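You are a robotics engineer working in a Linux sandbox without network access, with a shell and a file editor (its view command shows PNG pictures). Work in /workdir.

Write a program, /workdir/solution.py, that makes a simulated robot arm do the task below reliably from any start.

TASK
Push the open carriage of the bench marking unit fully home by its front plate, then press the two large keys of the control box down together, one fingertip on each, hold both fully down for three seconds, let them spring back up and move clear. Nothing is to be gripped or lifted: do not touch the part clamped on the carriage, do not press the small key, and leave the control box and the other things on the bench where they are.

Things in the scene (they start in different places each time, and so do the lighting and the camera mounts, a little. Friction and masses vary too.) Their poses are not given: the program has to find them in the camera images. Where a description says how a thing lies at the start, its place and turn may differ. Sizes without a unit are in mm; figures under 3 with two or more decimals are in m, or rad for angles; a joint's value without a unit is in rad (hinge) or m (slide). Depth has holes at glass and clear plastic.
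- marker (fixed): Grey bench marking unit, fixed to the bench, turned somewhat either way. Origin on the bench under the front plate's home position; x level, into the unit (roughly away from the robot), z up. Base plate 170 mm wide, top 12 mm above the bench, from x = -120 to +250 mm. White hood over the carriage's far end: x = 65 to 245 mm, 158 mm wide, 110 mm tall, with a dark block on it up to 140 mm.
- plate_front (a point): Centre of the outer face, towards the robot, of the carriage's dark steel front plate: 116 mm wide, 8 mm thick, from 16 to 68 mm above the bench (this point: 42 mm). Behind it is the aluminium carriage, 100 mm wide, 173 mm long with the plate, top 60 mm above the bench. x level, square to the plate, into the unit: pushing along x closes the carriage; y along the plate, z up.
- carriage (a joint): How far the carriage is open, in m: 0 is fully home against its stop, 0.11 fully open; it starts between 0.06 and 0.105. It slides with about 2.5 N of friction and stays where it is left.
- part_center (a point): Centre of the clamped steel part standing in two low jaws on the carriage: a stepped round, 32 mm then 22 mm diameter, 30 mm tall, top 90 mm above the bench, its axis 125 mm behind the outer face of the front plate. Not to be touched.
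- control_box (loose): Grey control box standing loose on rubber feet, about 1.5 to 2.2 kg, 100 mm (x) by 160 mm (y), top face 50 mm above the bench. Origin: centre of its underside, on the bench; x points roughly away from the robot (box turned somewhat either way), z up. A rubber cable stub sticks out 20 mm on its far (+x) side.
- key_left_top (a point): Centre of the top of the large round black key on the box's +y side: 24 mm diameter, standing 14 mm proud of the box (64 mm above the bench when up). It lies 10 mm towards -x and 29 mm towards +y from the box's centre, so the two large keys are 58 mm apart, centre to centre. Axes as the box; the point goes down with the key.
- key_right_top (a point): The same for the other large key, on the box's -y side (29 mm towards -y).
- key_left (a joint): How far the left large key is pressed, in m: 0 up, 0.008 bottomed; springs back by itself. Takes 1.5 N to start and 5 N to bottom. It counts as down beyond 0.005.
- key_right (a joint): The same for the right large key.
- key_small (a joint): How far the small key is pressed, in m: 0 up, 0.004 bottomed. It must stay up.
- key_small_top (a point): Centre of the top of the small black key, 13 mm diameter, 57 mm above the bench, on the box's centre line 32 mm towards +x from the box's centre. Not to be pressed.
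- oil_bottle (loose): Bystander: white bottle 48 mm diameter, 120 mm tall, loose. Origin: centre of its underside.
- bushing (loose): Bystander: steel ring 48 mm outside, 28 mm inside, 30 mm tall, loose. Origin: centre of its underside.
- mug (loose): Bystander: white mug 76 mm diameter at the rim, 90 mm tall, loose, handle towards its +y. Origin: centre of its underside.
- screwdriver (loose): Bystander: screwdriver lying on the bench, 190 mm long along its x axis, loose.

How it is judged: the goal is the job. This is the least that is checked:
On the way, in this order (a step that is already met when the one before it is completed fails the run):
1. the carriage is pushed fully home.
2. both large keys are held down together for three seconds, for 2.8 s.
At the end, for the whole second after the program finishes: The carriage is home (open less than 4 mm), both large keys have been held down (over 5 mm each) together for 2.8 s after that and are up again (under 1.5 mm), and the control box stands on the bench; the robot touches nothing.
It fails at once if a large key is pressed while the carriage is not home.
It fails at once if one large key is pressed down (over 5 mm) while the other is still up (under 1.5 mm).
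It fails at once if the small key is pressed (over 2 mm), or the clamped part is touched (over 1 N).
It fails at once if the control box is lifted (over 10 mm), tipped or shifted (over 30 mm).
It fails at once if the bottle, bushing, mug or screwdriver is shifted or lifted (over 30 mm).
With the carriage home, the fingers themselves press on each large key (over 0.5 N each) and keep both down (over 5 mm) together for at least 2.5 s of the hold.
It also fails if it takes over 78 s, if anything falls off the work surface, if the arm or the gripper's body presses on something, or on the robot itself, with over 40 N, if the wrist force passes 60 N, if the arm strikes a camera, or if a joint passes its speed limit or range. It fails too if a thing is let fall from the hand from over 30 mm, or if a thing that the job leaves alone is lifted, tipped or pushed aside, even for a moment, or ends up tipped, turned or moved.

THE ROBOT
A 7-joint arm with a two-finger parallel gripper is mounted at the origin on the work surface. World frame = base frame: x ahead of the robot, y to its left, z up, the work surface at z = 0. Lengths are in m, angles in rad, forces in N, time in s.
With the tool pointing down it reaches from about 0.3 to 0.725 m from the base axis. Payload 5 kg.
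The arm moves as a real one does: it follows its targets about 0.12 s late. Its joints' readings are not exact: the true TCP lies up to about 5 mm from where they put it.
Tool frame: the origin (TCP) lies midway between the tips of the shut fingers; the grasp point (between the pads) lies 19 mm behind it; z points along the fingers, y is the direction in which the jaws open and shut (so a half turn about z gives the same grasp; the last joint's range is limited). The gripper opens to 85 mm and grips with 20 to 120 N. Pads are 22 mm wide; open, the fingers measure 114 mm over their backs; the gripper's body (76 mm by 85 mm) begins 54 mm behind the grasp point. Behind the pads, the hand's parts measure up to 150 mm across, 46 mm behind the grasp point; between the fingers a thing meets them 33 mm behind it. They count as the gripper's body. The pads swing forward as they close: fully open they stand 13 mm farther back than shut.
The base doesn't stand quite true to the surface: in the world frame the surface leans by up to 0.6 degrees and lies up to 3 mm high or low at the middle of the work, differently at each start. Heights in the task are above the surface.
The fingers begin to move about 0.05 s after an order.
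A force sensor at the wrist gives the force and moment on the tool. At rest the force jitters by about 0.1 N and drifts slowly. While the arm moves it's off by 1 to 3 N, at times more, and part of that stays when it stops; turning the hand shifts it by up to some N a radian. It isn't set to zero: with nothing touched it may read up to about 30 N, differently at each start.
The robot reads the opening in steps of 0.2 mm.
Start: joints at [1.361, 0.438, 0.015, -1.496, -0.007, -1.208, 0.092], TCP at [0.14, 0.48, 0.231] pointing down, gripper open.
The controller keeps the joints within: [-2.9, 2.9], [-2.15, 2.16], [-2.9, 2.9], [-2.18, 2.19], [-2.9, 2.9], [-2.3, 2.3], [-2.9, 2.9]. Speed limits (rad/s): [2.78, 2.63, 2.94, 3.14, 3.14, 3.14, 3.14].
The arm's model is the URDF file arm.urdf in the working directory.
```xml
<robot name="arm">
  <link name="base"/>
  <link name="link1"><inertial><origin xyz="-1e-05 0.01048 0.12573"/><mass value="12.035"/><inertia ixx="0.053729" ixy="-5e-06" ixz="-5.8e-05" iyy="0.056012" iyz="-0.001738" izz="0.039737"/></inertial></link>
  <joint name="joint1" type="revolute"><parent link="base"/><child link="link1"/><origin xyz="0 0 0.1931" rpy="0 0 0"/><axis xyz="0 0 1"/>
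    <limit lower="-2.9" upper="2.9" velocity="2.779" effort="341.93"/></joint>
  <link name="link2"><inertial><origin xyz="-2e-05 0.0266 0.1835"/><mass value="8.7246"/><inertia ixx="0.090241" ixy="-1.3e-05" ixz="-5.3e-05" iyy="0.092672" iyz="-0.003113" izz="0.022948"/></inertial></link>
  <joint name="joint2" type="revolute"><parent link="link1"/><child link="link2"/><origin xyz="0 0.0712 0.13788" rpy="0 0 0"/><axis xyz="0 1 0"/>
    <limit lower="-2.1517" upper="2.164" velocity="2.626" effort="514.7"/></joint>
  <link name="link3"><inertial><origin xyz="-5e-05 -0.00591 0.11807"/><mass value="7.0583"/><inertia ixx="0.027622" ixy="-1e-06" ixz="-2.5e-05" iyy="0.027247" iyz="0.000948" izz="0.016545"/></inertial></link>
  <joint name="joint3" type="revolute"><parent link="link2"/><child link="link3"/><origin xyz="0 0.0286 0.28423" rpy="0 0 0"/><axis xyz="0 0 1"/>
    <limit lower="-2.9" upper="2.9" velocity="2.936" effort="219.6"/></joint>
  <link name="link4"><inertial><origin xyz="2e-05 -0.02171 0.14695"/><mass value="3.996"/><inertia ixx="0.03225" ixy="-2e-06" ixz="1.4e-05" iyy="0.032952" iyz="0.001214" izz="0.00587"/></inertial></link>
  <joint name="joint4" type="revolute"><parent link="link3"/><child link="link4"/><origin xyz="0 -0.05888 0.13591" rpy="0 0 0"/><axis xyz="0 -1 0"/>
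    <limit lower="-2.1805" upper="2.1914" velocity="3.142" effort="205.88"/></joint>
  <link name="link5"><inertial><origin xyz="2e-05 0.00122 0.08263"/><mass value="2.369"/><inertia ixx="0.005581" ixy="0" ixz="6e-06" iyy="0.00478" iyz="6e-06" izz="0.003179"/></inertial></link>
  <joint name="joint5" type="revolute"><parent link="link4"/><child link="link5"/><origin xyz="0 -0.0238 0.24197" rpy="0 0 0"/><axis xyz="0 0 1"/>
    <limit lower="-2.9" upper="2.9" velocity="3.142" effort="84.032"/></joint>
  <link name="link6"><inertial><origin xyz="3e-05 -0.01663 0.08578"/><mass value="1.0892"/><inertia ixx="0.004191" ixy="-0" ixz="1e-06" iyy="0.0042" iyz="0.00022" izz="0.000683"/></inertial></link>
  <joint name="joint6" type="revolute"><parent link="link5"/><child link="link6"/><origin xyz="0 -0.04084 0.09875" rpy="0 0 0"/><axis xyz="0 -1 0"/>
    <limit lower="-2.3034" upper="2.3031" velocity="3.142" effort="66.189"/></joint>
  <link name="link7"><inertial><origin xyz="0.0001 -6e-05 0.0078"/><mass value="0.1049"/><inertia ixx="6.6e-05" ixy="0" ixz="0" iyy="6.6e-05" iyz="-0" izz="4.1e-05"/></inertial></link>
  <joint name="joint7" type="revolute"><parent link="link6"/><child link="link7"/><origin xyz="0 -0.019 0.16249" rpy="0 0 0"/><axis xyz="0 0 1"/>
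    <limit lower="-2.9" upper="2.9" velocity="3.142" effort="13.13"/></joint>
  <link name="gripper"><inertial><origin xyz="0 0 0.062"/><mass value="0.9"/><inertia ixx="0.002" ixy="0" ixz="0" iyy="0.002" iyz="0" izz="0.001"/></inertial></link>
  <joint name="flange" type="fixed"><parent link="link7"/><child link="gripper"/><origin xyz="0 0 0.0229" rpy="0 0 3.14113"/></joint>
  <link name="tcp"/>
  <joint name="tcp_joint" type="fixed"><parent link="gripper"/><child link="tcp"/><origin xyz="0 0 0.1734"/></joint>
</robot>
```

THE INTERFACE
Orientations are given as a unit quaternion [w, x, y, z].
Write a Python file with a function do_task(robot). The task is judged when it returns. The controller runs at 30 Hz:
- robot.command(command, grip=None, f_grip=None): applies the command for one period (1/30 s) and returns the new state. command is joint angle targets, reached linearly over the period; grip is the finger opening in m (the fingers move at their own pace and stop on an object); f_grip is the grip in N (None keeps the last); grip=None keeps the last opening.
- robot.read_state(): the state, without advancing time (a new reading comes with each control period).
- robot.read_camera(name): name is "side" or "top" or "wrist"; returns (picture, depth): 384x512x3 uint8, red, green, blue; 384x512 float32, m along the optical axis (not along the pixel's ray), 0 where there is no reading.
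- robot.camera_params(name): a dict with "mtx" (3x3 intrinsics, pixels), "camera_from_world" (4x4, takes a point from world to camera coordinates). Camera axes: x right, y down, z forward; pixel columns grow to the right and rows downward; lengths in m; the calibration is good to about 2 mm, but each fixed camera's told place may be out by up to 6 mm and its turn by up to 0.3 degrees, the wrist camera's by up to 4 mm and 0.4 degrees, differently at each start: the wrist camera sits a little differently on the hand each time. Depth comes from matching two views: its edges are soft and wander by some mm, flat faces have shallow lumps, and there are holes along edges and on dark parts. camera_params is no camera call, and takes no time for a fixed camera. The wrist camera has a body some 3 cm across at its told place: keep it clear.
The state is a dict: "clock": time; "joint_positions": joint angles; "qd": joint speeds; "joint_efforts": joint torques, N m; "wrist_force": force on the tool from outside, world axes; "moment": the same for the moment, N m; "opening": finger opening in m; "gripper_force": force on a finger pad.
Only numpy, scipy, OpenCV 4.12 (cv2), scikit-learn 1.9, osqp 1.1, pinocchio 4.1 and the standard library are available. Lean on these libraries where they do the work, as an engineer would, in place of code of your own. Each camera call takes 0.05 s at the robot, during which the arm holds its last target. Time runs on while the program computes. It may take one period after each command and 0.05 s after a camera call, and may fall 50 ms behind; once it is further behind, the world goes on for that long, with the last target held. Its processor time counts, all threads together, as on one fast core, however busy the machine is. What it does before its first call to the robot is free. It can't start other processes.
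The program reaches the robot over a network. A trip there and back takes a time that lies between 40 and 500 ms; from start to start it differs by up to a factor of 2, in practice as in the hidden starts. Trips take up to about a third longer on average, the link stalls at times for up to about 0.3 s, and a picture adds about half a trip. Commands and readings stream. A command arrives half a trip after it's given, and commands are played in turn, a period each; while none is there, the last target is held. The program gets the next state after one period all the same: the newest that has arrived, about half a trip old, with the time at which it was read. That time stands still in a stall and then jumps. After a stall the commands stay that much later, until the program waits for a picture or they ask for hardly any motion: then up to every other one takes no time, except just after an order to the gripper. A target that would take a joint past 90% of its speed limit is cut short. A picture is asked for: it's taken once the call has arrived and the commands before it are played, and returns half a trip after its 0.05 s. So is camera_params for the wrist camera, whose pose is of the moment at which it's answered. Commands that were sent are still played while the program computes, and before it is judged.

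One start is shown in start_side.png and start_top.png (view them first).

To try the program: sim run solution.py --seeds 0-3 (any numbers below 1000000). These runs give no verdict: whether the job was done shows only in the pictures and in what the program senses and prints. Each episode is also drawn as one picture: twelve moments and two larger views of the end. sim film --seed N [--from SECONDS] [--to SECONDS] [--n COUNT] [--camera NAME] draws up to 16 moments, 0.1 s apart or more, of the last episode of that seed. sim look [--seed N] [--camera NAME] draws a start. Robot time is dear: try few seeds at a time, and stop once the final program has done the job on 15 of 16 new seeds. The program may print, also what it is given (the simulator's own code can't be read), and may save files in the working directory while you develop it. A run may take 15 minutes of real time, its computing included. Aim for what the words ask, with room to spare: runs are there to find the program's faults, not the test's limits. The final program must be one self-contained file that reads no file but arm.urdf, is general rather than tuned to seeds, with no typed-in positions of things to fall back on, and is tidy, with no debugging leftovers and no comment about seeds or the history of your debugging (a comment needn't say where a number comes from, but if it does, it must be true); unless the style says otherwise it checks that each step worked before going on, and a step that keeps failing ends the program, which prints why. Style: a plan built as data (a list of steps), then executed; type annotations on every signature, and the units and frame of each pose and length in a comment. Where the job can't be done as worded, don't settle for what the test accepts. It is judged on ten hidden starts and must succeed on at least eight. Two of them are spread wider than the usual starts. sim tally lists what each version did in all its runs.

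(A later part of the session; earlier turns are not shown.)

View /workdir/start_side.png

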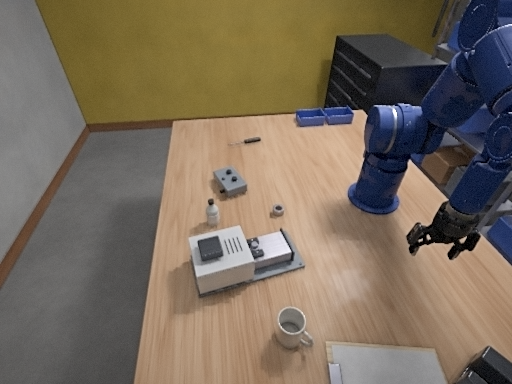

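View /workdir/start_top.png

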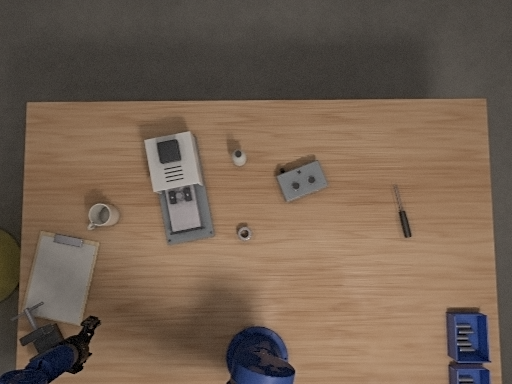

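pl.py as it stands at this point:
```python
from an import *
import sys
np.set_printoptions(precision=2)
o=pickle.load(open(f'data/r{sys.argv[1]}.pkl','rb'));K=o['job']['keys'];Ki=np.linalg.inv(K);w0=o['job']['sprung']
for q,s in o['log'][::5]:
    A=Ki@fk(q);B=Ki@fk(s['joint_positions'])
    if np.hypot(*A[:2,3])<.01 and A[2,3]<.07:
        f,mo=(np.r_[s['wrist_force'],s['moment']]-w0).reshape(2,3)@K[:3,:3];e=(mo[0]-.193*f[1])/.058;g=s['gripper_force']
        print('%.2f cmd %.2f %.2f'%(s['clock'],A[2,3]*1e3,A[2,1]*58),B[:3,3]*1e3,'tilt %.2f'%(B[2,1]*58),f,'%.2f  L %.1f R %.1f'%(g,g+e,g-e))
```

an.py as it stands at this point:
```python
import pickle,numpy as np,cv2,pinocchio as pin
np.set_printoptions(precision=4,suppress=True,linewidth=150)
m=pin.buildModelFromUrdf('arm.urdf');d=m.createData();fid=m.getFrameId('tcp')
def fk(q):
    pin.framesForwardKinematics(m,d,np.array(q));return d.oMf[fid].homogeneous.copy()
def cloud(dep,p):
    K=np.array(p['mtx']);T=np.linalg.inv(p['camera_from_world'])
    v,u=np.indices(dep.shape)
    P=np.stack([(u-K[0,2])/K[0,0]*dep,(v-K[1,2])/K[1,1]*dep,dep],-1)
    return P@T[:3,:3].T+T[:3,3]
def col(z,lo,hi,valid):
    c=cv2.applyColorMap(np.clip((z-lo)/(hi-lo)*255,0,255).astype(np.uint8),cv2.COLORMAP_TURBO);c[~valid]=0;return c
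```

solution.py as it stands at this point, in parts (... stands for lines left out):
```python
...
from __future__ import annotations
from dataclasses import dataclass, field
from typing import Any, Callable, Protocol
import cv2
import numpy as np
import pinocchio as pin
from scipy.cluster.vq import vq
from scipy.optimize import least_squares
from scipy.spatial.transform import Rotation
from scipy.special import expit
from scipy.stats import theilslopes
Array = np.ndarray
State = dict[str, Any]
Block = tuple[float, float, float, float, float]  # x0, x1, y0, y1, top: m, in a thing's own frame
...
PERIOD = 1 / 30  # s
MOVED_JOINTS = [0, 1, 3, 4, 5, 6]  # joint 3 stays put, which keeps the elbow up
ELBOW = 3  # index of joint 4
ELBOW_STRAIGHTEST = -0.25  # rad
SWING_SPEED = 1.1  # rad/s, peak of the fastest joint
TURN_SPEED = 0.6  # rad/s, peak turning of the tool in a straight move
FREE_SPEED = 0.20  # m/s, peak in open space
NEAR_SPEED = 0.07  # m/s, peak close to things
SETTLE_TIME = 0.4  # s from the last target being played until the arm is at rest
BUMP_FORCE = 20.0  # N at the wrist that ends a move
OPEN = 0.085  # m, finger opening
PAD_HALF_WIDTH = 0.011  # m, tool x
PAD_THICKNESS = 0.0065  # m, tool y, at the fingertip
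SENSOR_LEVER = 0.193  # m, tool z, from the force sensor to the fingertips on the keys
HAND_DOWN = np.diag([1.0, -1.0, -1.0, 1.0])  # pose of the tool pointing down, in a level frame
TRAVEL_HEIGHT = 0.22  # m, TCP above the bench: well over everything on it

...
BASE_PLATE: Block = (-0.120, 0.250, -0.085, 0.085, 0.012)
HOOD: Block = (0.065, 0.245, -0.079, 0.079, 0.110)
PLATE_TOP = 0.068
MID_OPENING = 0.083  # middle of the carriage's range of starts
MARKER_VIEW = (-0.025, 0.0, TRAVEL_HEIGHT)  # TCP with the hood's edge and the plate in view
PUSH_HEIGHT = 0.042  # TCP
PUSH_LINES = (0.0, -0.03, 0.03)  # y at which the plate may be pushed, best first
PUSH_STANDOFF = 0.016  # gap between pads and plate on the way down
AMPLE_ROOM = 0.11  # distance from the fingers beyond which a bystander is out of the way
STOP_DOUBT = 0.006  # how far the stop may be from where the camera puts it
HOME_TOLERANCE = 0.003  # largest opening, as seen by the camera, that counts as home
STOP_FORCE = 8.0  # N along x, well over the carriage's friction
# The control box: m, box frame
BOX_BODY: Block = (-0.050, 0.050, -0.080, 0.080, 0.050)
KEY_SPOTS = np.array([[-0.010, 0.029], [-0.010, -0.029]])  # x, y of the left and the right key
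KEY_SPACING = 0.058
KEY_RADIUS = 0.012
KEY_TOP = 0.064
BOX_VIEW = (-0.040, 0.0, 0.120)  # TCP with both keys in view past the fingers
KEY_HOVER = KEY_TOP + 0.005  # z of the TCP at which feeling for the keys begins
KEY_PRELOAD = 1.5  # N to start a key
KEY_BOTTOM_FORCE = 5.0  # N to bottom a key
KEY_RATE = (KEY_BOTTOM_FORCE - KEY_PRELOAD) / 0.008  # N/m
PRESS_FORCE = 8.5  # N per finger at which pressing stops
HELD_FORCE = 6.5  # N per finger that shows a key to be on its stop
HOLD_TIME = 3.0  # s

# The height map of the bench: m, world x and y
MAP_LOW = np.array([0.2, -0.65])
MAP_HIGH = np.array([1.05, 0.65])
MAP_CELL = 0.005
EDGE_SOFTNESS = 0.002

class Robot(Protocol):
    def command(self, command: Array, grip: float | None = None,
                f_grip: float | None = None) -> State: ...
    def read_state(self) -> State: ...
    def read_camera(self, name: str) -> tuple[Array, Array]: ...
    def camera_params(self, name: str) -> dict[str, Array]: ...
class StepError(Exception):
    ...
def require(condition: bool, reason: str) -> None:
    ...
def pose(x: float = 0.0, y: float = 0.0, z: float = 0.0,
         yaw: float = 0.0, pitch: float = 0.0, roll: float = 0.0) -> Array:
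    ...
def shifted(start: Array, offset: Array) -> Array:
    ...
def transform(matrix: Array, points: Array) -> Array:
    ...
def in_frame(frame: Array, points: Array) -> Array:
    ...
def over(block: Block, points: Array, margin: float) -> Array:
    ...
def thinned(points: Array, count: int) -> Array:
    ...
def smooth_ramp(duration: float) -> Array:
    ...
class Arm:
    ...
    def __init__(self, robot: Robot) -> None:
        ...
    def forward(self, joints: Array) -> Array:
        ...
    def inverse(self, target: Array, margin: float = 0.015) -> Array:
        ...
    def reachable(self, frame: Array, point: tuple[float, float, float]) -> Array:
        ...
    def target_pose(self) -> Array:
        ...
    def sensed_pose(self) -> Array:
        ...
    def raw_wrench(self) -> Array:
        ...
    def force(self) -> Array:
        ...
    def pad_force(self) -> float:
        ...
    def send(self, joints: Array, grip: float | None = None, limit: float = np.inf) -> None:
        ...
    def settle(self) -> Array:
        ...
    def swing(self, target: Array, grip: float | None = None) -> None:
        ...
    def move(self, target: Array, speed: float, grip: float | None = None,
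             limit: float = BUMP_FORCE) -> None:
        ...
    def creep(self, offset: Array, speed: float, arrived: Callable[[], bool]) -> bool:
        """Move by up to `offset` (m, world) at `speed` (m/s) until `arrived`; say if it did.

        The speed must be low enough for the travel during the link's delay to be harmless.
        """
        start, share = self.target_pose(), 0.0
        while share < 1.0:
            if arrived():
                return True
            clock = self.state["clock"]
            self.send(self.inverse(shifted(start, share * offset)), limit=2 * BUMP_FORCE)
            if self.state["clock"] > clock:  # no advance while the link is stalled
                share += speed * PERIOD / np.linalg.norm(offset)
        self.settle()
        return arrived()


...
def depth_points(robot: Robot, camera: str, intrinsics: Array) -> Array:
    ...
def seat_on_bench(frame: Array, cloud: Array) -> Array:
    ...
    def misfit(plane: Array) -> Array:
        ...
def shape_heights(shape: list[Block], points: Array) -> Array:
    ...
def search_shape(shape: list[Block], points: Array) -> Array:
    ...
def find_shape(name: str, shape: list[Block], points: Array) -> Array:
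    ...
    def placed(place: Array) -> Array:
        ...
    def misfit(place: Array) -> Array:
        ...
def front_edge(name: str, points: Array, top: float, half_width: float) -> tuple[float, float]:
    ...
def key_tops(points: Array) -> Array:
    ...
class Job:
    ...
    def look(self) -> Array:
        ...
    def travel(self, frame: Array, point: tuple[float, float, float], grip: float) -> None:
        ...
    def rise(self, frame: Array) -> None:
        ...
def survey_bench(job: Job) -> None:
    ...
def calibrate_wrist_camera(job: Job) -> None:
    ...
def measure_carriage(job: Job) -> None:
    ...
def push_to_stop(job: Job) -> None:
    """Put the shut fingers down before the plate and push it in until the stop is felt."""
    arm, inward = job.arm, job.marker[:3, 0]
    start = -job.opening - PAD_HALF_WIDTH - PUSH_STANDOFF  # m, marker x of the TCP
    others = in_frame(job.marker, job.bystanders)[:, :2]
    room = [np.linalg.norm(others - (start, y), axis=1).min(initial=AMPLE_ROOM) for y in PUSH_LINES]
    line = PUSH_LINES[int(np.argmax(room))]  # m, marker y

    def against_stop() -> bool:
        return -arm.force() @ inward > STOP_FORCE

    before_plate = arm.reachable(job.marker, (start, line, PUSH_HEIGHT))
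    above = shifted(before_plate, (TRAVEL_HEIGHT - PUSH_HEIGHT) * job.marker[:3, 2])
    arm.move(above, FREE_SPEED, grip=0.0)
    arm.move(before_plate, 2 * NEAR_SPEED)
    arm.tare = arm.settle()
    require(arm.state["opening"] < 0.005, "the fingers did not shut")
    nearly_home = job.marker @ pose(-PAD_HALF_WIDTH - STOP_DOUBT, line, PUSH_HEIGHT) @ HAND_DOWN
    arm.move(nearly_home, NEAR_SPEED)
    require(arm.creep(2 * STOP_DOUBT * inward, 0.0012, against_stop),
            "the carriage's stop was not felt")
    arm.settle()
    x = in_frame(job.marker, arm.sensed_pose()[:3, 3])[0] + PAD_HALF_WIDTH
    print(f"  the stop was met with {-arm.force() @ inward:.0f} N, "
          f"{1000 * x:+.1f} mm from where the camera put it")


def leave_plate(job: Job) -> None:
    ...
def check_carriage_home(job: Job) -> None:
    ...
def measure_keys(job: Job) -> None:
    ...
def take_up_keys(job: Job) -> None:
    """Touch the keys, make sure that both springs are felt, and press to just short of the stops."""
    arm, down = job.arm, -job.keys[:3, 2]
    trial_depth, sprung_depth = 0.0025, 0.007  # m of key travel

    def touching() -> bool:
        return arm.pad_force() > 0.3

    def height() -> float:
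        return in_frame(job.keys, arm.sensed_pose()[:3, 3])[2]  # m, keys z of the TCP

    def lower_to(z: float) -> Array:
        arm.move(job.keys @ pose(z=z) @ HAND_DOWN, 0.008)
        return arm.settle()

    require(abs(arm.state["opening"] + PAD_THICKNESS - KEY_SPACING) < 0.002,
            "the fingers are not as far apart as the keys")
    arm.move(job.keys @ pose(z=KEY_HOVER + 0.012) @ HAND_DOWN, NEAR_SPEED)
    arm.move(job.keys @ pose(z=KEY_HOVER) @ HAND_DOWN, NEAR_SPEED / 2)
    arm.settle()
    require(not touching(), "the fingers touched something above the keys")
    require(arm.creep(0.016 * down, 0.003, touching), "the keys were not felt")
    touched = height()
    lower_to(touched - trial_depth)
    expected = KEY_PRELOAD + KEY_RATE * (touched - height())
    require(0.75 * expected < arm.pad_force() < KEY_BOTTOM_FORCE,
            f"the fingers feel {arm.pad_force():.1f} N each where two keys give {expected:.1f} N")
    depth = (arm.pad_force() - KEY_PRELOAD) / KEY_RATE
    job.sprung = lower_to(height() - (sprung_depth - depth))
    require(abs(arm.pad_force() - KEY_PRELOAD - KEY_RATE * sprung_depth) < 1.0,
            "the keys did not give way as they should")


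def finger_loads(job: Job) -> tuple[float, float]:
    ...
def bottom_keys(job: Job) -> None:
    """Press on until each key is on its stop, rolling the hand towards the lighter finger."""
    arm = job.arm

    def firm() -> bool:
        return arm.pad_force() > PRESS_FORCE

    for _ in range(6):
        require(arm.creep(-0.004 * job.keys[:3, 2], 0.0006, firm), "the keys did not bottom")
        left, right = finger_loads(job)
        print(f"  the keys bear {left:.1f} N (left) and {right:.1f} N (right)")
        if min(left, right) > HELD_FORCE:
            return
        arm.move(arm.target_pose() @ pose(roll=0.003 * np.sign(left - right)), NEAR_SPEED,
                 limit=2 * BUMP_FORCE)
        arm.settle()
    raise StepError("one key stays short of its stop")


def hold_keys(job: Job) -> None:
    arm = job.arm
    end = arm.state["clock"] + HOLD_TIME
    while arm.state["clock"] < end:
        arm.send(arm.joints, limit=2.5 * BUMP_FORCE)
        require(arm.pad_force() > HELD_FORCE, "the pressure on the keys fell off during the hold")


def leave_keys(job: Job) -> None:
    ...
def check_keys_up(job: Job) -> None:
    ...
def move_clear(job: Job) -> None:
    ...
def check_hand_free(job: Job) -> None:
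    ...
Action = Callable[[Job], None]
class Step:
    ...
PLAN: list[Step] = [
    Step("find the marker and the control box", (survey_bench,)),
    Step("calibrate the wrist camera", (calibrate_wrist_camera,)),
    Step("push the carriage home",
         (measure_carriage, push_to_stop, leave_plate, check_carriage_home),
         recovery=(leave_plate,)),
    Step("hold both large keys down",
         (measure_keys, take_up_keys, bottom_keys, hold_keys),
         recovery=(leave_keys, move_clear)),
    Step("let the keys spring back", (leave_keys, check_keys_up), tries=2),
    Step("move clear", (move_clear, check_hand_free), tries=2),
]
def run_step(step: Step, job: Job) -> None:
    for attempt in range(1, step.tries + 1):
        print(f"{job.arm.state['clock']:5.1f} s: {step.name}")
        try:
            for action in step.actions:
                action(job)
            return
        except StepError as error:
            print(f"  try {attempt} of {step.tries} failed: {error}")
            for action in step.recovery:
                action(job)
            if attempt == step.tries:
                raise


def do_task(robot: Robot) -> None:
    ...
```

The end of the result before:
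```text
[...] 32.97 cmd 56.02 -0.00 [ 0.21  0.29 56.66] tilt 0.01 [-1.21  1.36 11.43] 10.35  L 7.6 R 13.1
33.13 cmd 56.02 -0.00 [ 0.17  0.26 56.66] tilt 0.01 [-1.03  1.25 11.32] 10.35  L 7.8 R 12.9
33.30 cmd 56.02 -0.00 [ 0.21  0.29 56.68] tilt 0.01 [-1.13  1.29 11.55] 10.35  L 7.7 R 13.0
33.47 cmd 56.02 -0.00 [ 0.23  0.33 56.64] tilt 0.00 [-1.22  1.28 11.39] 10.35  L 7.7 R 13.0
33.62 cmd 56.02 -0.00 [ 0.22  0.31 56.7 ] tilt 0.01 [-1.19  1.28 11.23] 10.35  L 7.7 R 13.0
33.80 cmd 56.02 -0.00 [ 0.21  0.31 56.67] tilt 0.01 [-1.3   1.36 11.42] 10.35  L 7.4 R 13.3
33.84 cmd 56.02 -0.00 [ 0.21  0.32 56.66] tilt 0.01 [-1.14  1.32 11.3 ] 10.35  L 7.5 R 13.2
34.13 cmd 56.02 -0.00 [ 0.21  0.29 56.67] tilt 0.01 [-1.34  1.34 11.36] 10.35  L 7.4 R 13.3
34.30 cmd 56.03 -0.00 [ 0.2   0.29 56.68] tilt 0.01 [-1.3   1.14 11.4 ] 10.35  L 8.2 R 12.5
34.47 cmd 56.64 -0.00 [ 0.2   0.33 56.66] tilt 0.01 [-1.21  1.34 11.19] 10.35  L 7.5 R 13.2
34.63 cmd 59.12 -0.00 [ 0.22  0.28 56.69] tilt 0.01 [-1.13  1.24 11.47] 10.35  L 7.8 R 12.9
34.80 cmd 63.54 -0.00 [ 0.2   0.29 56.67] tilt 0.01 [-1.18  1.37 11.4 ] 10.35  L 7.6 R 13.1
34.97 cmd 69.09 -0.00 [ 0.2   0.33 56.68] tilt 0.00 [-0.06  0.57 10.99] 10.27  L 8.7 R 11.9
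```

```bash
cd /workdir; python3 pl.py 1 | head -90; python3 - <<'E'
from an import *
np.set_printoptions(precision=2)
for n in (0,1):
  o=pickle.load(open(f'data/r{n}.pkl','rb'));M=o['job']['marker'];Mi=np.linalg.inv(M);f0=None
  print()
  for q,s in o['log'][::6]:
    A=Mi@fk(q);B=Mi@fk(s['joint_positions'])
    if f0 is None and A[2,3]<.043 : f0=s['wrist_force']
    if A[2,3]<.05 and A[0,3]>-.021 and abs(A[1,3])<.04: print('%.2f cmd %.2f'%(s['clock'],A[0,3]*1e3+11),B[:3,3]*1e3+[11,0,0],(s['wrist_force']-f0)@M[:3,:3],'%.2f'%s['gripper_force'])
E
```

```text
29.26 cmd 69.00 -0.00 [ 2.3   1.96 74.23] tilt -0.19 [-3.45  5.71 -8.79] 0.00  L -0.2 R 0.2
29.59 cmd 69.00 -0.00 [ 0.24  0.37 68.81] tilt -0.01 [-2.8   5.83 -9.12] 0.00  L -0.5 R 0.5
29.76 cmd 69.00 -0.00 [-0.    0.22 68.67] tilt 0.00 [-2.76  5.95 -9.1 ] 0.00  L -0.9 R 0.9
29.92 cmd 68.90 -0.00 [-0.15  0.04 68.56] tilt 0.02 [-2.78  5.9  -8.75] 0.00  L -0.8 R 0.8
30.08 cmd 68.40 -0.00 [-0.22  0.04 68.56] tilt 0.02 [-2.95  6.05 -8.98] 0.00  L -1.2 R 1.2
30.25 cmd 67.90 -0.00 [-0.31 -0.08 68.51] tilt 0.03 [-3.08  5.9  -8.81] 0.00  L -0.7 R 0.7
30.41 cmd 67.40 -0.00 [ 0.27  0.08 68.41] tilt -0.03 [-3.13  5.53 -9.32] 0.00  L 0.5 R -0.5
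30.59 cmd 66.90 -0.00 [ 0.49 -0.1  68.32] tilt -0.05 [-3.24  5.41 -9.21] 0.00  L 0.8 R -0.8
30.75 cmd 66.40 -0.00 [ 0.59  0.05 68.23] tilt -0.07 [-3.12  5.74 -9.2 ] 0.00  L -0.3 R 0.3
30.89 cmd 65.90 -0.00 [ 0.61  0.02 67.86] tilt -0.07 [-2.86  5.66 -8.93] 0.00  L 0.0 R -0.0
31.07 cmd 65.40 -0.00 [ 0.16 -0.31 66.29] tilt -0.00 [-3.04  5.7  -9.15] 0.00  L 0.0 R -0.0
31.26 cmd 64.90 -0.00 [ 0.14 -0.27 65.7 ] tilt -0.00 [-3.26  5.84 -9.36] 0.00  L -0.6 R 0.6
31.43 cmd 64.40 -0.00 [ 0.2  -0.25 65.32] tilt -0.01 [-3.18  5.67 -9.13] 0.00  L -0.1 R 0.1
31.58 cmd 64.00 -0.00 [ 0.13 -0.23 64.8 ] tilt -0.01 [-3.18  5.67 -8.89] 0.00  L -0.0 R 0.0
31.76 cmd 63.50 -0.00 [ 0.34 -0.46 64.29] tilt 0.03 [-3.26  5.3  -9.21] 0.00  L 1.2 R -1.2
31.92 cmd 63.00 -0.00 [ 0.36 -0.44 63.86] tilt 0.03 [-3.07  5.72 -9.45] 0.00  L -0.2 R 0.2
32.09 cmd 62.50 -0.00 [ 0.32 -0.41 63.37] tilt 0.02 [-3.31  5.6  -9.4 ] 0.00  L 0.3 R -0.3
32.25 cmd 62.00 -0.00 [ 0.35 -0.42 62.93] tilt 0.02 [-3.26  5.77 -9.44] 0.00  L -0.3 R 0.3
32.42 cmd 61.50 -0.00 [ 0.32 -0.4  62.42] tilt 0.02 [-3.52  5.61 -8.99] 0.00  L 0.2 R -0.2
32.58 cmd 61.00 -0.00 [ 0.34 -0.41 61.91] tilt 0.02 [-3.44  5.38 -9.51] 0.00  L 1.0 R -1.0
32.76 cmd 60.50 -0.00 [ 0.31 -0.37 61.4 ] tilt 0.02 [-3.63  5.64 -9.  ] 0.00  L 0.0 R -0.0
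32.92 cmd 60.00 -0.00 [ 0.29 -0.43 60.91] tilt 0.02 [-3.39  5.53 -8.83] 0.00  L 0.5 R -0.5
33.06 cmd 59.50 -0.00 [ 0.31 -0.39 60.5 ] tilt 0.02 [-3.11  5.84 -8.86] 0.00  L -0.5 R 0.5
33.23 cmd 59.00 -0.00 [ 0.28 -0.36 59.98] tilt 0.02 [-3.25  6.11 -9.07] 0.00  L -1.5 R 1.5
33.38 cmd 58.67 -0.00 [ 0.3  -0.38 59.56] tilt 0.02 [-3.53  5.48 -7.62] 0.72  L -0.2 R 1.6
33.58 cmd 58.03 -0.00 [ 0.27 -0.32 59.02] tilt 0.02 [-2.63  3.63 -6.02] 1.56  L 1.6 R 1.5
33.75 cmd 57.25 -0.00 [ 0.07  0.05 58.63] tilt 0.01 [-1.62  2.58 -5.9 ] 1.75  L 1.5 R 2.0
34.10 cmd 57.16 -0.00 [ 0.08  0.02 57.19] tilt 0.02 [-1.04  2.57 -4.62] 2.36  L 1.6 R 3.1
34.27 cmd 57.16 -0.00 [ 0.03  0.07 57.15] tilt 0.01 [-0.63  2.55 -4.46] 2.37  L 1.9 R 2.9
34.42 cmd 57.16 -0.00 [ 0.04  0.06 57.15] tilt 0.01 [-0.59  2.95 -4.66] 2.37  L 1.1 R 3.7
34.61 cmd 57.11 -0.00 [ 0.    0.05 57.1 ] tilt 0.02 [-0.43  2.78 -4.44] 2.38  L 1.9 R 2.8
34.75 cmd 56.65 -0.00 [ 0.04  0.08 57.16] tilt 0.01 [-0.35  2.9  -4.42] 2.38  L 1.8 R 2.9
34.94 cmd 55.68 -0.00 [ 0.03  0.04 57.13] tilt 0.01 [ 0.43  3.54 -4.46] 2.38  L 1.4 R 3.4
35.11 cmd 54.41 -0.00 [ 0.04  0.05 56.8 ] tilt -0.01 [-1.18  2.01 -4.08] 2.53  L 1.8 R 3.2
35.27 cmd 53.23 -0.00 [ 0.02  0.06 55.43] tilt 0.00 [-1.01  1.66 -3.23] 3.13  L 2.5 R 3.8
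35.44 cmd 52.45 -0.00 [ 0.02  0.1  54.14] tilt 0.00 [-0.93  1.22 -1.66] 3.68  L 2.5 R 4.9
35.59 cmd 52.19 -0.00 [ 0.02  0.08 53.21] tilt 0.00 [-0.25  0.49 -0.73] 4.10  L 4.1 R 4.0
35.91 cmd 52.18 -0.00 [-0.    0.07 52.29] tilt 0.00 [0.12 0.1  0.03] 4.47  L 4.3 R 4.6
36.08 cmd 52.18 -0.00 [-0.02  0.11 52.28] tilt 0.00 [ 0.13 -0.16 -0.01] 4.47  L 5.1 R 3.8
36.25 cmd 52.18 -0.00 [ 0.01  0.09 52.29] tilt 0.00 [ 0.08 -0.02  0.  ] 4.47  L 4.5 R 4.4
36.42 cmd 52.10 -0.00 [ 0.02  0.12 52.32] tilt 0.00 [-0.08 -0.18  0.07] 4.47  L 5.1 R 3.8
36.58 cmd 52.00 -0.00 [ 0.01  0.1  52.31] tilt 0.00 [-0.02 -0.09  0.22] 4.47  L 4.8 R 4.2
36.76 cmd 51.90 -0.00 [ 0.05  0.1  52.34] tilt -0.00 [-0.03 -0.11  0.07] 4.47  L 4.9 R 4.1
36.92 cmd 51.80 -0.00 [-0.01  0.08 52.3 ] tilt 0.00 [-0.13 -0.03 -0.03] 4.47  L 4.5 R 4.4
36.95 cmd 51.76 -0.00 [ 0.04  0.07 52.32] tilt 0.00 [ 0.04 -0.03 -0.09] 4.47  L 4.7 R 4.3
37.26 cmd 51.70 -0.00 [ 0.02  0.09 52.3 ] tilt 0.00 [ 0.16 -0.01  0.01] 4.47  L 4.6 R 4.3
37.38 cmd 51.62 -0.00 [-0.    0.09 52.31] tilt 0.00 [-0.05 -0.03  0.08] 4.47  L 4.7 R 4.2
37.59 cmd 51.52 -0.00 [ 0.02  0.08 52.31] tilt 0.00 [ 0.08 -0.19  0.02] 4.47  L 5.2 R 3.7
37.75 cmd 51.42 -0.00 [ 0.01  0.09 52.31] tilt 0.00 [ 0.04 -0.07  0.03] 4.47  L 4.8 R 4.2
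37.92 cmd 51.32 -0.00 [ 0.05  0.1  52.26] tilt -0.00 [-2.55 -2.03 -0.16] 4.48  L 4.4 R 4.5
38.08 cmd 51.22 -0.00 [-0.    0.12 51.66] tilt -0.00 [-0.06 -0.34  1.74] 5.37  L 5.1 R 5.7
38.26 cmd 51.12 -0.00 [-0.02  0.09 51.53] tilt 0.00 [-0.11 -0.36  5.18] 7.09  L 5.6 R 8.6
38.42 cmd 51.02 -0.00 [ 0.03  0.04 51.53] tilt 0.00 [ 0.01 -0.1   5.28] 7.09  L 4.8 R 9.3
38.59 cmd 50.92 -0.00 [ 0.01  0.06 51.54] tilt 0.00 [ 0.06 -0.27  5.21] 7.09  L 5.3 R 8.9
38.75 cmd 50.82 -0.00 [ 0.03  0.11 51.57] tilt -0.00 [ 0.02 -0.23  5.17] 7.09  L 5.3 R 8.9
38.92 cmd 50.72 -0.00 [-0.04  0.09 51.51] tilt 0.00 [-0.11 -0.3   5.16] 7.09  L 5.5 R 8.7
39.09 cmd 50.62 -0.00 [ 0.    0.1  51.55] tilt -0.00 [-0.08 -0.31  5.35] 7.09  L 5.6 R 8.5
39.22 cmd 50.52 -0.00 [ 0.02  0.07 51.56] tilt 0.00 [ 0.13 -0.25  5.15] 7.09  L 5.4 R 8.8
39.42 cmd 50.44 -0.00 [ 0.06  0.11 51.52] tilt -0.01 [-3.16 -2.28  6.56] 7.70  L 5.0 R 10.4
39.58 cmd 50.34 -0.00 [ 0.04  0.15 51.54] tilt -0.01 [-3.06 -2.33  6.56] 7.69  L 5.0 R 10.3
39.73 cmd 50.24 -0.00 [ 0.06  0.12 51.53] tilt -0.01 [-3.13 -2.27  6.56] 7.69  L 4.9 R 10.5
40.06 cmd 50.20 -0.00 [ 0.01  0.05 51.25] tilt 0.01 [-2.3  -0.54 21.92] 15.45  L 10.5 R 20.4
40.23 cmd 50.20 -0.00 [ 0.01  0.11 51.26] tilt 0.01 [-2.33 -0.57 21.96] 15.45  L 10.8 R 20.1
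40.70 cmd 50.20 -0.00 [ 0.01  0.08 51.26] tilt 0.01 [-2.34 -0.62 22.04] 15.45  L 10.7 R 20.2
40.83 cmd 50.20 -0.00 [ 0.05  0.07 51.25] tilt 0.01 [-2.29 -0.53 22.06] 15.45  L 10.5 R 20.4
41.02 cmd 50.20 -0.00 [ 0.01  0.07 51.24] tilt 0.01 [-2.2  -0.62 22.01] 15.45  L 10.7 R 20.2
41.17 cmd 50.20 -0.00 [ 0.01  0.1  51.24] tilt 0.01 [-2.28 -0.66 21.94] 15.45  L 10.8 R 20.1
41.35 cmd 50.20 -0.00 [ 0.01  0.07 51.23] tilt 0.01 [-2.25 -0.62 22.13] 15.45  L 10.9 R 20.0
41.52 cmd 50.20 -0.00 [ 0.    0.08 51.24] tilt 0.01 [-2.18 -0.68 22.09] 15.45  L 10.9 R 20.0
41.69 cmd 50.20 -0.00 [-0.    0.13 51.26] tilt 0.00 [-2.33 -0.72 22.02] 15.45  L 11.1 R 19.8
41.87 cmd 50.20 -0.00 [-0.01  0.09 51.23] tilt 0.01 [-2.12 -0.55 22.2 ] 15.45  L 10.5 R 20.4
42.02 cmd 50.20 -0.00 [ 0.    0.08 51.22] tilt 0.01 [-2.2  -0.66 21.96] 15.45  L 11.1 R 19.8
42.20 cmd 50.20 -0.00 [ 0.01  0.09 51.26] tilt 0.01 [-2.23 -0.57 21.93] 15.45  L 10.7 R 20.2
42.36 cmd 50.20 -0.00 [ 0.05  0.06 51.26] tilt 0.01 [-2.3  -0.58 22.05] 15.45  L 10.8 R 20.1
42.52 cmd 50.20 -0.00 [ 0.01  0.08 51.25] tilt 0.01 [-2.19 -0.6  22.04] 15.45  L 10.9 R 20.0
42.69 cmd 50.20 -0.00 [ 0.05  0.06 51.26] tilt 0.01 [-2.45 -0.47 22.01] 15.45  L 10.3 R 20.6
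42.84 cmd 50.20 -0.00 [ 0.02  0.08 51.27] tilt 0.01 [-2.33 -0.65 21.98] 15.45  L 11.0 R 19.9
43.03 cmd 50.20 -0.00 [ 0.02  0.1  51.24] tilt 0.01 [-2.34 -0.57 22.03] 15.45  L 10.6 R 20.3
43.20 cmd 50.20 -0.00 [ 0.04  0.08 51.26] tilt 0.01 [-2.17 -0.52 21.99] 15.45  L 10.4 R 20.5
43.36 cmd 50.20 -0.00 [ 0.    0.02 51.26] tilt 0.01 [-2.26 -0.72 22.11] 15.45  L 11.1 R 19.8
43.53 cmd 50.40 -0.00 [ 0.03  0.09 51.25] tilt 0.01 [-2.42 -0.52 21.9 ] 15.45  L 10.5 R 20.4
43.68 cmd 52.05 -0.00 [ 0.    0.13 51.25] tilt 0.01 [-2.33 -0.49 21.89] 15.45  L 10.4 R 20.5
43.86 cmd 55.76 -0.00 [-0.02  0.08 51.21] tilt 0.01 [-2.45 -0.61 21.94] 15.45  L 10.7 R 20.2
44.02 cmd 60.99 -0.00 [ 0.02  0.09 51.26] tilt 0.01 [-2.23 -0.52 22.01] 15.45  L 10.4 R 20.5
44.19 cmd 66.63 -0.00 [-0.13 -0.03 51.43] tilt 0.02 [4.26 3.26 7.55] 8.42  L 4.7 R 12.1

9.43 cmd -7.09 [-11.09  -0.64  41.58] [-3.52 -1.24 -1.41] 1.35
9.62 cmd -6.12 [-7.26 -0.57 41.61] [-2.82 -1.81 -1.49] 1.28
9.83 cmd -5.99 [-6.12 -0.5  41.71] [-2.74 -1.26 -2.43] 1.24
10.03 cmd -5.75 [-6.04 -0.35 41.9 ] [-3.17 -1.08 -2.7 ] 1.26
10.22 cmd -5.51 [-5.73 -0.12 42.27] [-3.17 -0.88 -2.15] 1.27
10.42 cmd -5.27 [-5.24 -0.17 41.76] [-3.61  2.14  1.4 ] 1.25
10.62 cmd -5.03 [-4.92 -0.35 41.61] [-3.44  1.53  0.94] 1.25
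10.82 cmd -4.79 [-4.86 -0.77 41.62] [-2.49  0.95  0.23] 0.75
11.03 cmd -4.55 [-4.83 -0.73 41.65] [-3.55  0.41  1.12] 1.25
11.23 cmd -4.31 [-4.7  -0.73 41.62] [-3.46 -1.72  1.57] 1.25
11.43 cmd -4.07 [-4.49 -0.56 41.59] [-3.64 -1.88  0.82] 1.26
11.62 cmd -3.83 [-4.1  -0.49 41.56] [-3.68  2.23 -2.4 ] 1.25
11.83 cmd -3.59 [-3.55 -0.48 41.59] [-3.18  0.39 -1.68] 1.26
12.03 cmd -3.35 [-3.37 -0.6  41.77] [-2.45  0.86 -2.2 ] 0.97
12.22 cmd -3.11 [-3.33 -0.59 41.74] [-3.13  0.04 -0.39] 1.25
12.43 cmd -2.95 [-3.22 -0.54 41.73] [-3.18 -1.79  0.86] 1.26
12.63 cmd -2.71 [-3.   -0.44 41.65] [-3.16 -0.57  0.63] 1.30
12.82 cmd -2.47 [-2.46 -0.43 41.65] [-3.1   0.45 -0.28] 1.26
13.01 cmd -2.23 [-2.32 -0.43 41.7 ] [-1.59  0.03 -0.76] 0.46
13.22 cmd -1.99 [-2.28 -0.45 41.7 ] [-2.73 -0.22  1.01] 1.01
13.43 cmd -1.75 [-2.24 -0.41 41.69] [-3.13 -1.24  1.89] 1.26
13.62 cmd -1.51 [-2.22 -0.35 41.64] [-5.08 -2.13  3.41] 2.20
13.82 cmd -1.27 [-2.23 -0.36 41.61] [-6.3  -2.84  4.42] 2.83
14.12 cmd -1.23 [-2.18 -0.41 41.64] [-12.64   1.61   6.63] 5.97
14.33 cmd -1.23 [-2.19 -0.42 41.65] [-12.42   1.64   6.37] 5.96
14.53 cmd -3.74 [-2.18 -0.45 41.63] [-12.36   1.73   6.76] 5.96

11.56 cmd -6.88 [-17.54  -0.6   41.73] [-3.69  1.81 -0.31] 1.47
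11.77 cmd -5.30 [-9.74 -0.63 41.8 ] [-3.5   0.97  0.56] 1.34
11.98 cmd -5.14 [-6.18 -0.64 41.82] [-2.58  2.12 -0.09] 1.27
12.19 cmd -4.90 [-5.24 -0.6  41.83] [-2.92  2.1  -0.66] 1.25
12.38 cmd -4.66 [-5.17 -0.6  41.84] [-3.2   2.48 -1.7 ] 1.26
12.59 cmd -4.46 [-4.72 -0.69 41.87] [-3.01  2.5  -1.6 ] 1.25
12.78 cmd -4.22 [-4.36 -0.79 41.92] [-3.25  2.36 -0.85] 1.26
12.99 cmd -3.98 [-3.98 -0.83 41.87] [-3.09  2.58 -0.54] 1.26
13.19 cmd -3.78 [-4.   -0.81 41.95] [-3.11  0.16 -0.01] 1.21
13.39 cmd -3.54 [-3.85 -0.83 41.93] [-3.14 -0.32 -0.48] 1.26
13.57 cmd -3.30 [-3.54 -0.77 41.93] [-3.13 -0.31  0.15] 1.26
13.78 cmd -3.06 [-3.27 -0.8  41.92] [-3.15 -0.91  0.94] 1.26
13.97 cmd -2.82 [-3.09 -0.75 41.89] [-3.11 -0.78  1.13] 1.26
14.15 cmd -2.62 [-2.88 -0.8  41.92] [-3.3  -0.93  1.54] 1.26
14.39 cmd -2.38 [-2.6  -0.74 41.88] [-3.11 -1.3   2.09] 1.26
14.59 cmd -2.14 [-2.42 -0.76 41.92] [-3.15 -1.33  1.74] 1.26
14.79 cmd -1.90 [-2.22 -0.75 41.9 ] [-3.36 -1.3   1.35] 1.26
14.93 cmd -1.66 [-2.04 -0.72 41.88] [-3.39 -1.51  1.63] 1.26
15.16 cmd -1.62 [-1.73 -0.75 41.89] [-3.3  -1.72  1.68] 1.25
15.39 cmd -1.38 [-1.72 -0.73 41.89] [-3.23 -1.65  1.51] 1.23
15.57 cmd -1.14 [-1.53 -0.81 41.95] [-3.15  0.99 -3.01] 1.23
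15.78 cmd -0.90 [-1.09 -0.65 41.98] [-2.5  -0.88  2.05] 1.26
15.96 cmd -0.66 [-0.99 -0.55 41.62] [-2.87 -0.58  2.31] 1.26
16.19 cmd -0.42 [-0.85 -0.63 41.7 ] [-2.94  1.78 -1.31] 1.25
16.39 cmd -0.18 [-0.73 -0.67 41.92] [-3.1   0.6  -2.07] 1.24
16.57 cmd 0.06 [-0.42 -0.72 42.05] [-3.15 -0.76 -2.68] 1.30
16.78 cmd 0.30 [ 0.33 -0.71 41.85] [-3.3   0.09  2.24] 1.26
16.97 cmd 0.54 [ 0.35 -0.71 41.7 ] [-3.47  0.29  1.79] 1.26
17.18 cmd 0.78 [ 0.39 -0.7  41.81] [-1.73  0.8  -1.56] 0.71
17.39 cmd 1.02 [ 0.42 -0.71 41.9 ] [-2.9   0.69 -2.48] 1.16
17.59 cmd 1.26 [ 0.81 -0.85 42.14] [-2.89  1.46 -2.52] 1.28
17.78 cmd 1.50 [ 1.31 -0.87 41.82] [-3.94  0.79  3.66] 1.86
17.97 cmd 1.74 [ 1.35 -0.86 41.76] [-4.82  1.03  3.08] 2.29
18.18 cmd 1.98 [ 1.34 -0.83 41.88] [-3.19 -0.31 -3.25] 1.54
18.36 cmd 2.22 [ 1.34 -0.84 41.94] [-4.41  0.6  -4.44] 2.20
18.57 cmd 2.46 [ 1.35 -0.86 41.81] [-7.    2.49  6.68] 3.50
18.97 cmd 2.58 [ 1.39 -0.82 41.85] [-12.99  -2.82   7.88] 6.48
19.16 cmd 2.58 [ 1.4  -0.83 41.85] [-13.07  -2.96   7.62] 6.48
19.32 cmd 1.88 [ 1.41 -0.77 41.81] [-13.03  -3.     7.8 ] 6.48
19.55 cmd -5.61 [ 1.38 -0.85 41.83] [-13.    -3.03   7.71] 6.48
19.77 cmd -9.42 [ 0.59  0.02 41.31] [ 0.76 -0.92  0.62] 0.00
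19.96 cmd -9.43 [-8.37  2.69 38.34] [-1.75  0.62 -0.  ] 0.00
```

```bash
cd /workdir; python3 - <<'E'
s=open('solution.py').read()
def rep(a,b):
    global s
    assert s.count(a)==1,a
    s=s.replace(a,b)
rep('''BUMP_FORCE = 20.0  # N at the wrist that ends a move
''','''BUMP_FORCE = 20.0  # N at the wrist that ends a move meant to meet little or nothing
CONTACT_LIMIT = 48.0  # N at the wrist that ends a move meant to press on something
''')
rep("limit=2 * BUMP_FORCE)\n            if self","limit=CONTACT_LIMIT)\n            if self")
rep('''        arm.move(arm.target_pose() @ pose(roll=0.003 * np.sign(left - right)), NEAR_SPEED,
                 limit=2 * BUMP_FORCE)
''','''        side = np.sign(left - right)
        pivot = side * KEY_SPACING / 2  # m, tool y of the lighter fingertip
        arm.move(arm.target_pose() @ pose(y=pivot, roll=side * LEVELLING_ROLL) @ pose(y=-pivot),
                 NEAR_SPEED, limit=CONTACT_LIMIT)
''')
rep("rolling the hand towards the lighter finger","easing the heavier finger if one key lags")
rep("limit=2.5 * BUMP_FORCE","limit=CONTACT_LIMIT")
rep("HOLD_TIME = 3.0  # s\n","LEVELLING_ROLL = 0.003  # rad, about tool x\nHOLD_TIME = 3.0  # s\n")
rep("KEY_HOVER = KEY_TOP + 0.005","KEY_HOVER = KEY_TOP + 0.006")
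rep("arm.creep(0.016 * down, 0.003, touching)","arm.creep(0.018 * down, SOFT_CREEP, touching)")
rep("inward, 0.0012, against_stop","inward, STOP_CREEP, against_stop")
rep("[:3, 2], 0.0006, firm), \"the keys did not bottom\")","[:3, 2], BOTTOM_CREEP, firm),\n                \"the keys did not bottom\")")
rep("HAND_DOWN, 0.008)","HAND_DOWN, KEY_SPEED)")
rep("SETTLE_TIME =",'''KEY_SPEED = 0.008  # m/s, peak against the keys' springs
SOFT_CREEP = 0.003  # m/s, feeling for the key tops
STOP_CREEP = 0.0012  # m/s, feeling for the carriage's stop
BOTTOM_CREEP = 0.0006  # m/s, feeling for the keys' stops
SETTLE_TIME =''')
rep('''print(f"{job.arm.state['clock']:5.1f} s: {step.name}")''','''print(f"{job.arm.robot.read_state()['clock']:5.1f} s: {step.name}")''')
open('solution.py','w').write(s)
E
cat > kin.py <<'E'
import numpy as np,solution as S,collections
rng=np.random.default_rng(0)
q0=np.array([1.361,0.438,0.015,-1.496,-0.007,-1.208,0.092])
class Fake:
    def __init__(s): s.q=[q0];s.t=0
    def read_state(s): return dict(clock=s.t,joint_positions=s.q[-1],wrist_force=np.zeros(3),moment=np.zeros(3),opening=0.,gripper_force=0.)
    def camera_params(s,n): pass
    def command(s,q,grip=None): s.q.append(q.copy());s.t+=1/30;return s.read_state()
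for side in(1,-1):
    T=S.HAND_DOWN@S.pose(y=side*.029,roll=side*.003)@S.pose(y=-side*.029);print('left heavier' if side>0 else 'right heavier',S.transform(T,np.array([[0,-.029,0],[0,.029,0]]))[:,1:]*1e3)
S.Arm.creep=lambda *a:True;S.print=lambda *a:None
res=collections.Counter();low=1;vmax=0
for i in range(250):
    r=Fake();j=S.Job(S.Arm(r));a=j.arm;sg=rng.choice([-1,1])
    m=(rng.uniform(.43,.66),sg*rng.uniform(.1,.35),0,rng.uniform(-.8,.8));b=(rng.uniform(.42,.69),-sg*rng.uniform(.08,.38),0,rng.uniform(-.9,.9))
    j.marker=S.pose(*m);j.box=S.pose(*b);j.keys=j.box@S.pose(-.01);j.opening=rng.uniform(.06,.105);j.bystanders=np.zeros((0,3));st='view'
    try:
        j.travel(j.marker,S.MARKER_VIEW,.085);low=min(low,min(a.forward(q)[2,3] for q in r.q));st='push'
        S.push_to_stop(j);S.leave_plate(j);n=len(r.q);j.travel(j.marker,S.MARKER_VIEW,.085);st='box'
        j.travel(j.box,(-.04,0,.22),.05);low=min(low,min(a.forward(q)[2,3] for q in r.q[n:]));j.travel(j.box,S.BOX_VIEW,.05)
        for z in(.082,.05,.075): a.move(j.keys@S.pose(z=z)@S.HAND_DOWN,.07)
        a.move(a.reachable(j.box,S.BOX_VIEW),.07);S.move_clear(j);res['ok']+=1
        vmax=max(vmax,np.abs(np.diff(r.q,axis=0)).max()*30)
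    except S.StepError as e: res[st]+=1;print(st,np.round(m,2),np.round(b,2),'r_box %.3f'%np.hypot(*b[:2]),e)
print(res,low,vmax)
E
OPENBLAS_NUM_THREADS=1 python3 kin.py
```

```text
left heavier [[ 28.999739     0.17399974]
 [-29.           0.        ]]
right heavier [[ 29.           0.        ]
 [-28.999739     0.17399974]]
box [ 0.58 -0.25  0.   -0.19] [0.69 0.37 0.   0.33] r_box 0.784 the point [0.665 0.366 0.102] m is out of reach
box [0.65 0.1  0.   0.58] [ 0.68 -0.37  0.   -0.63] r_box 0.777 the point [ 0.657 -0.347  0.113] m is out of reach
box [ 0.49 -0.24  0.   -0.17] [ 0.69  0.36  0.   -0.63] r_box 0.775 the point [0.655 0.381 0.22 ] m is out of reach
box [ 0.55 -0.34  0.    0.35] [0.67 0.36 0.   0.54] r_box 0.759 the point [0.657 0.357 0.083] m is out of reach
box [ 0.48 -0.2   0.   -0.1 ] [0.69 0.34 0.   0.22] r_box 0.767 the point [0.668 0.333 0.096] m is out of reach
box [0.58 0.1  0.   0.42] [ 0.68 -0.33  0.    0.57] r_box 0.757 the point [ 0.66  -0.346  0.098] m is out of reach
Counter({'ok': 244, 'box': 6}) 0.2199036637171288 1.1177427640081627
```

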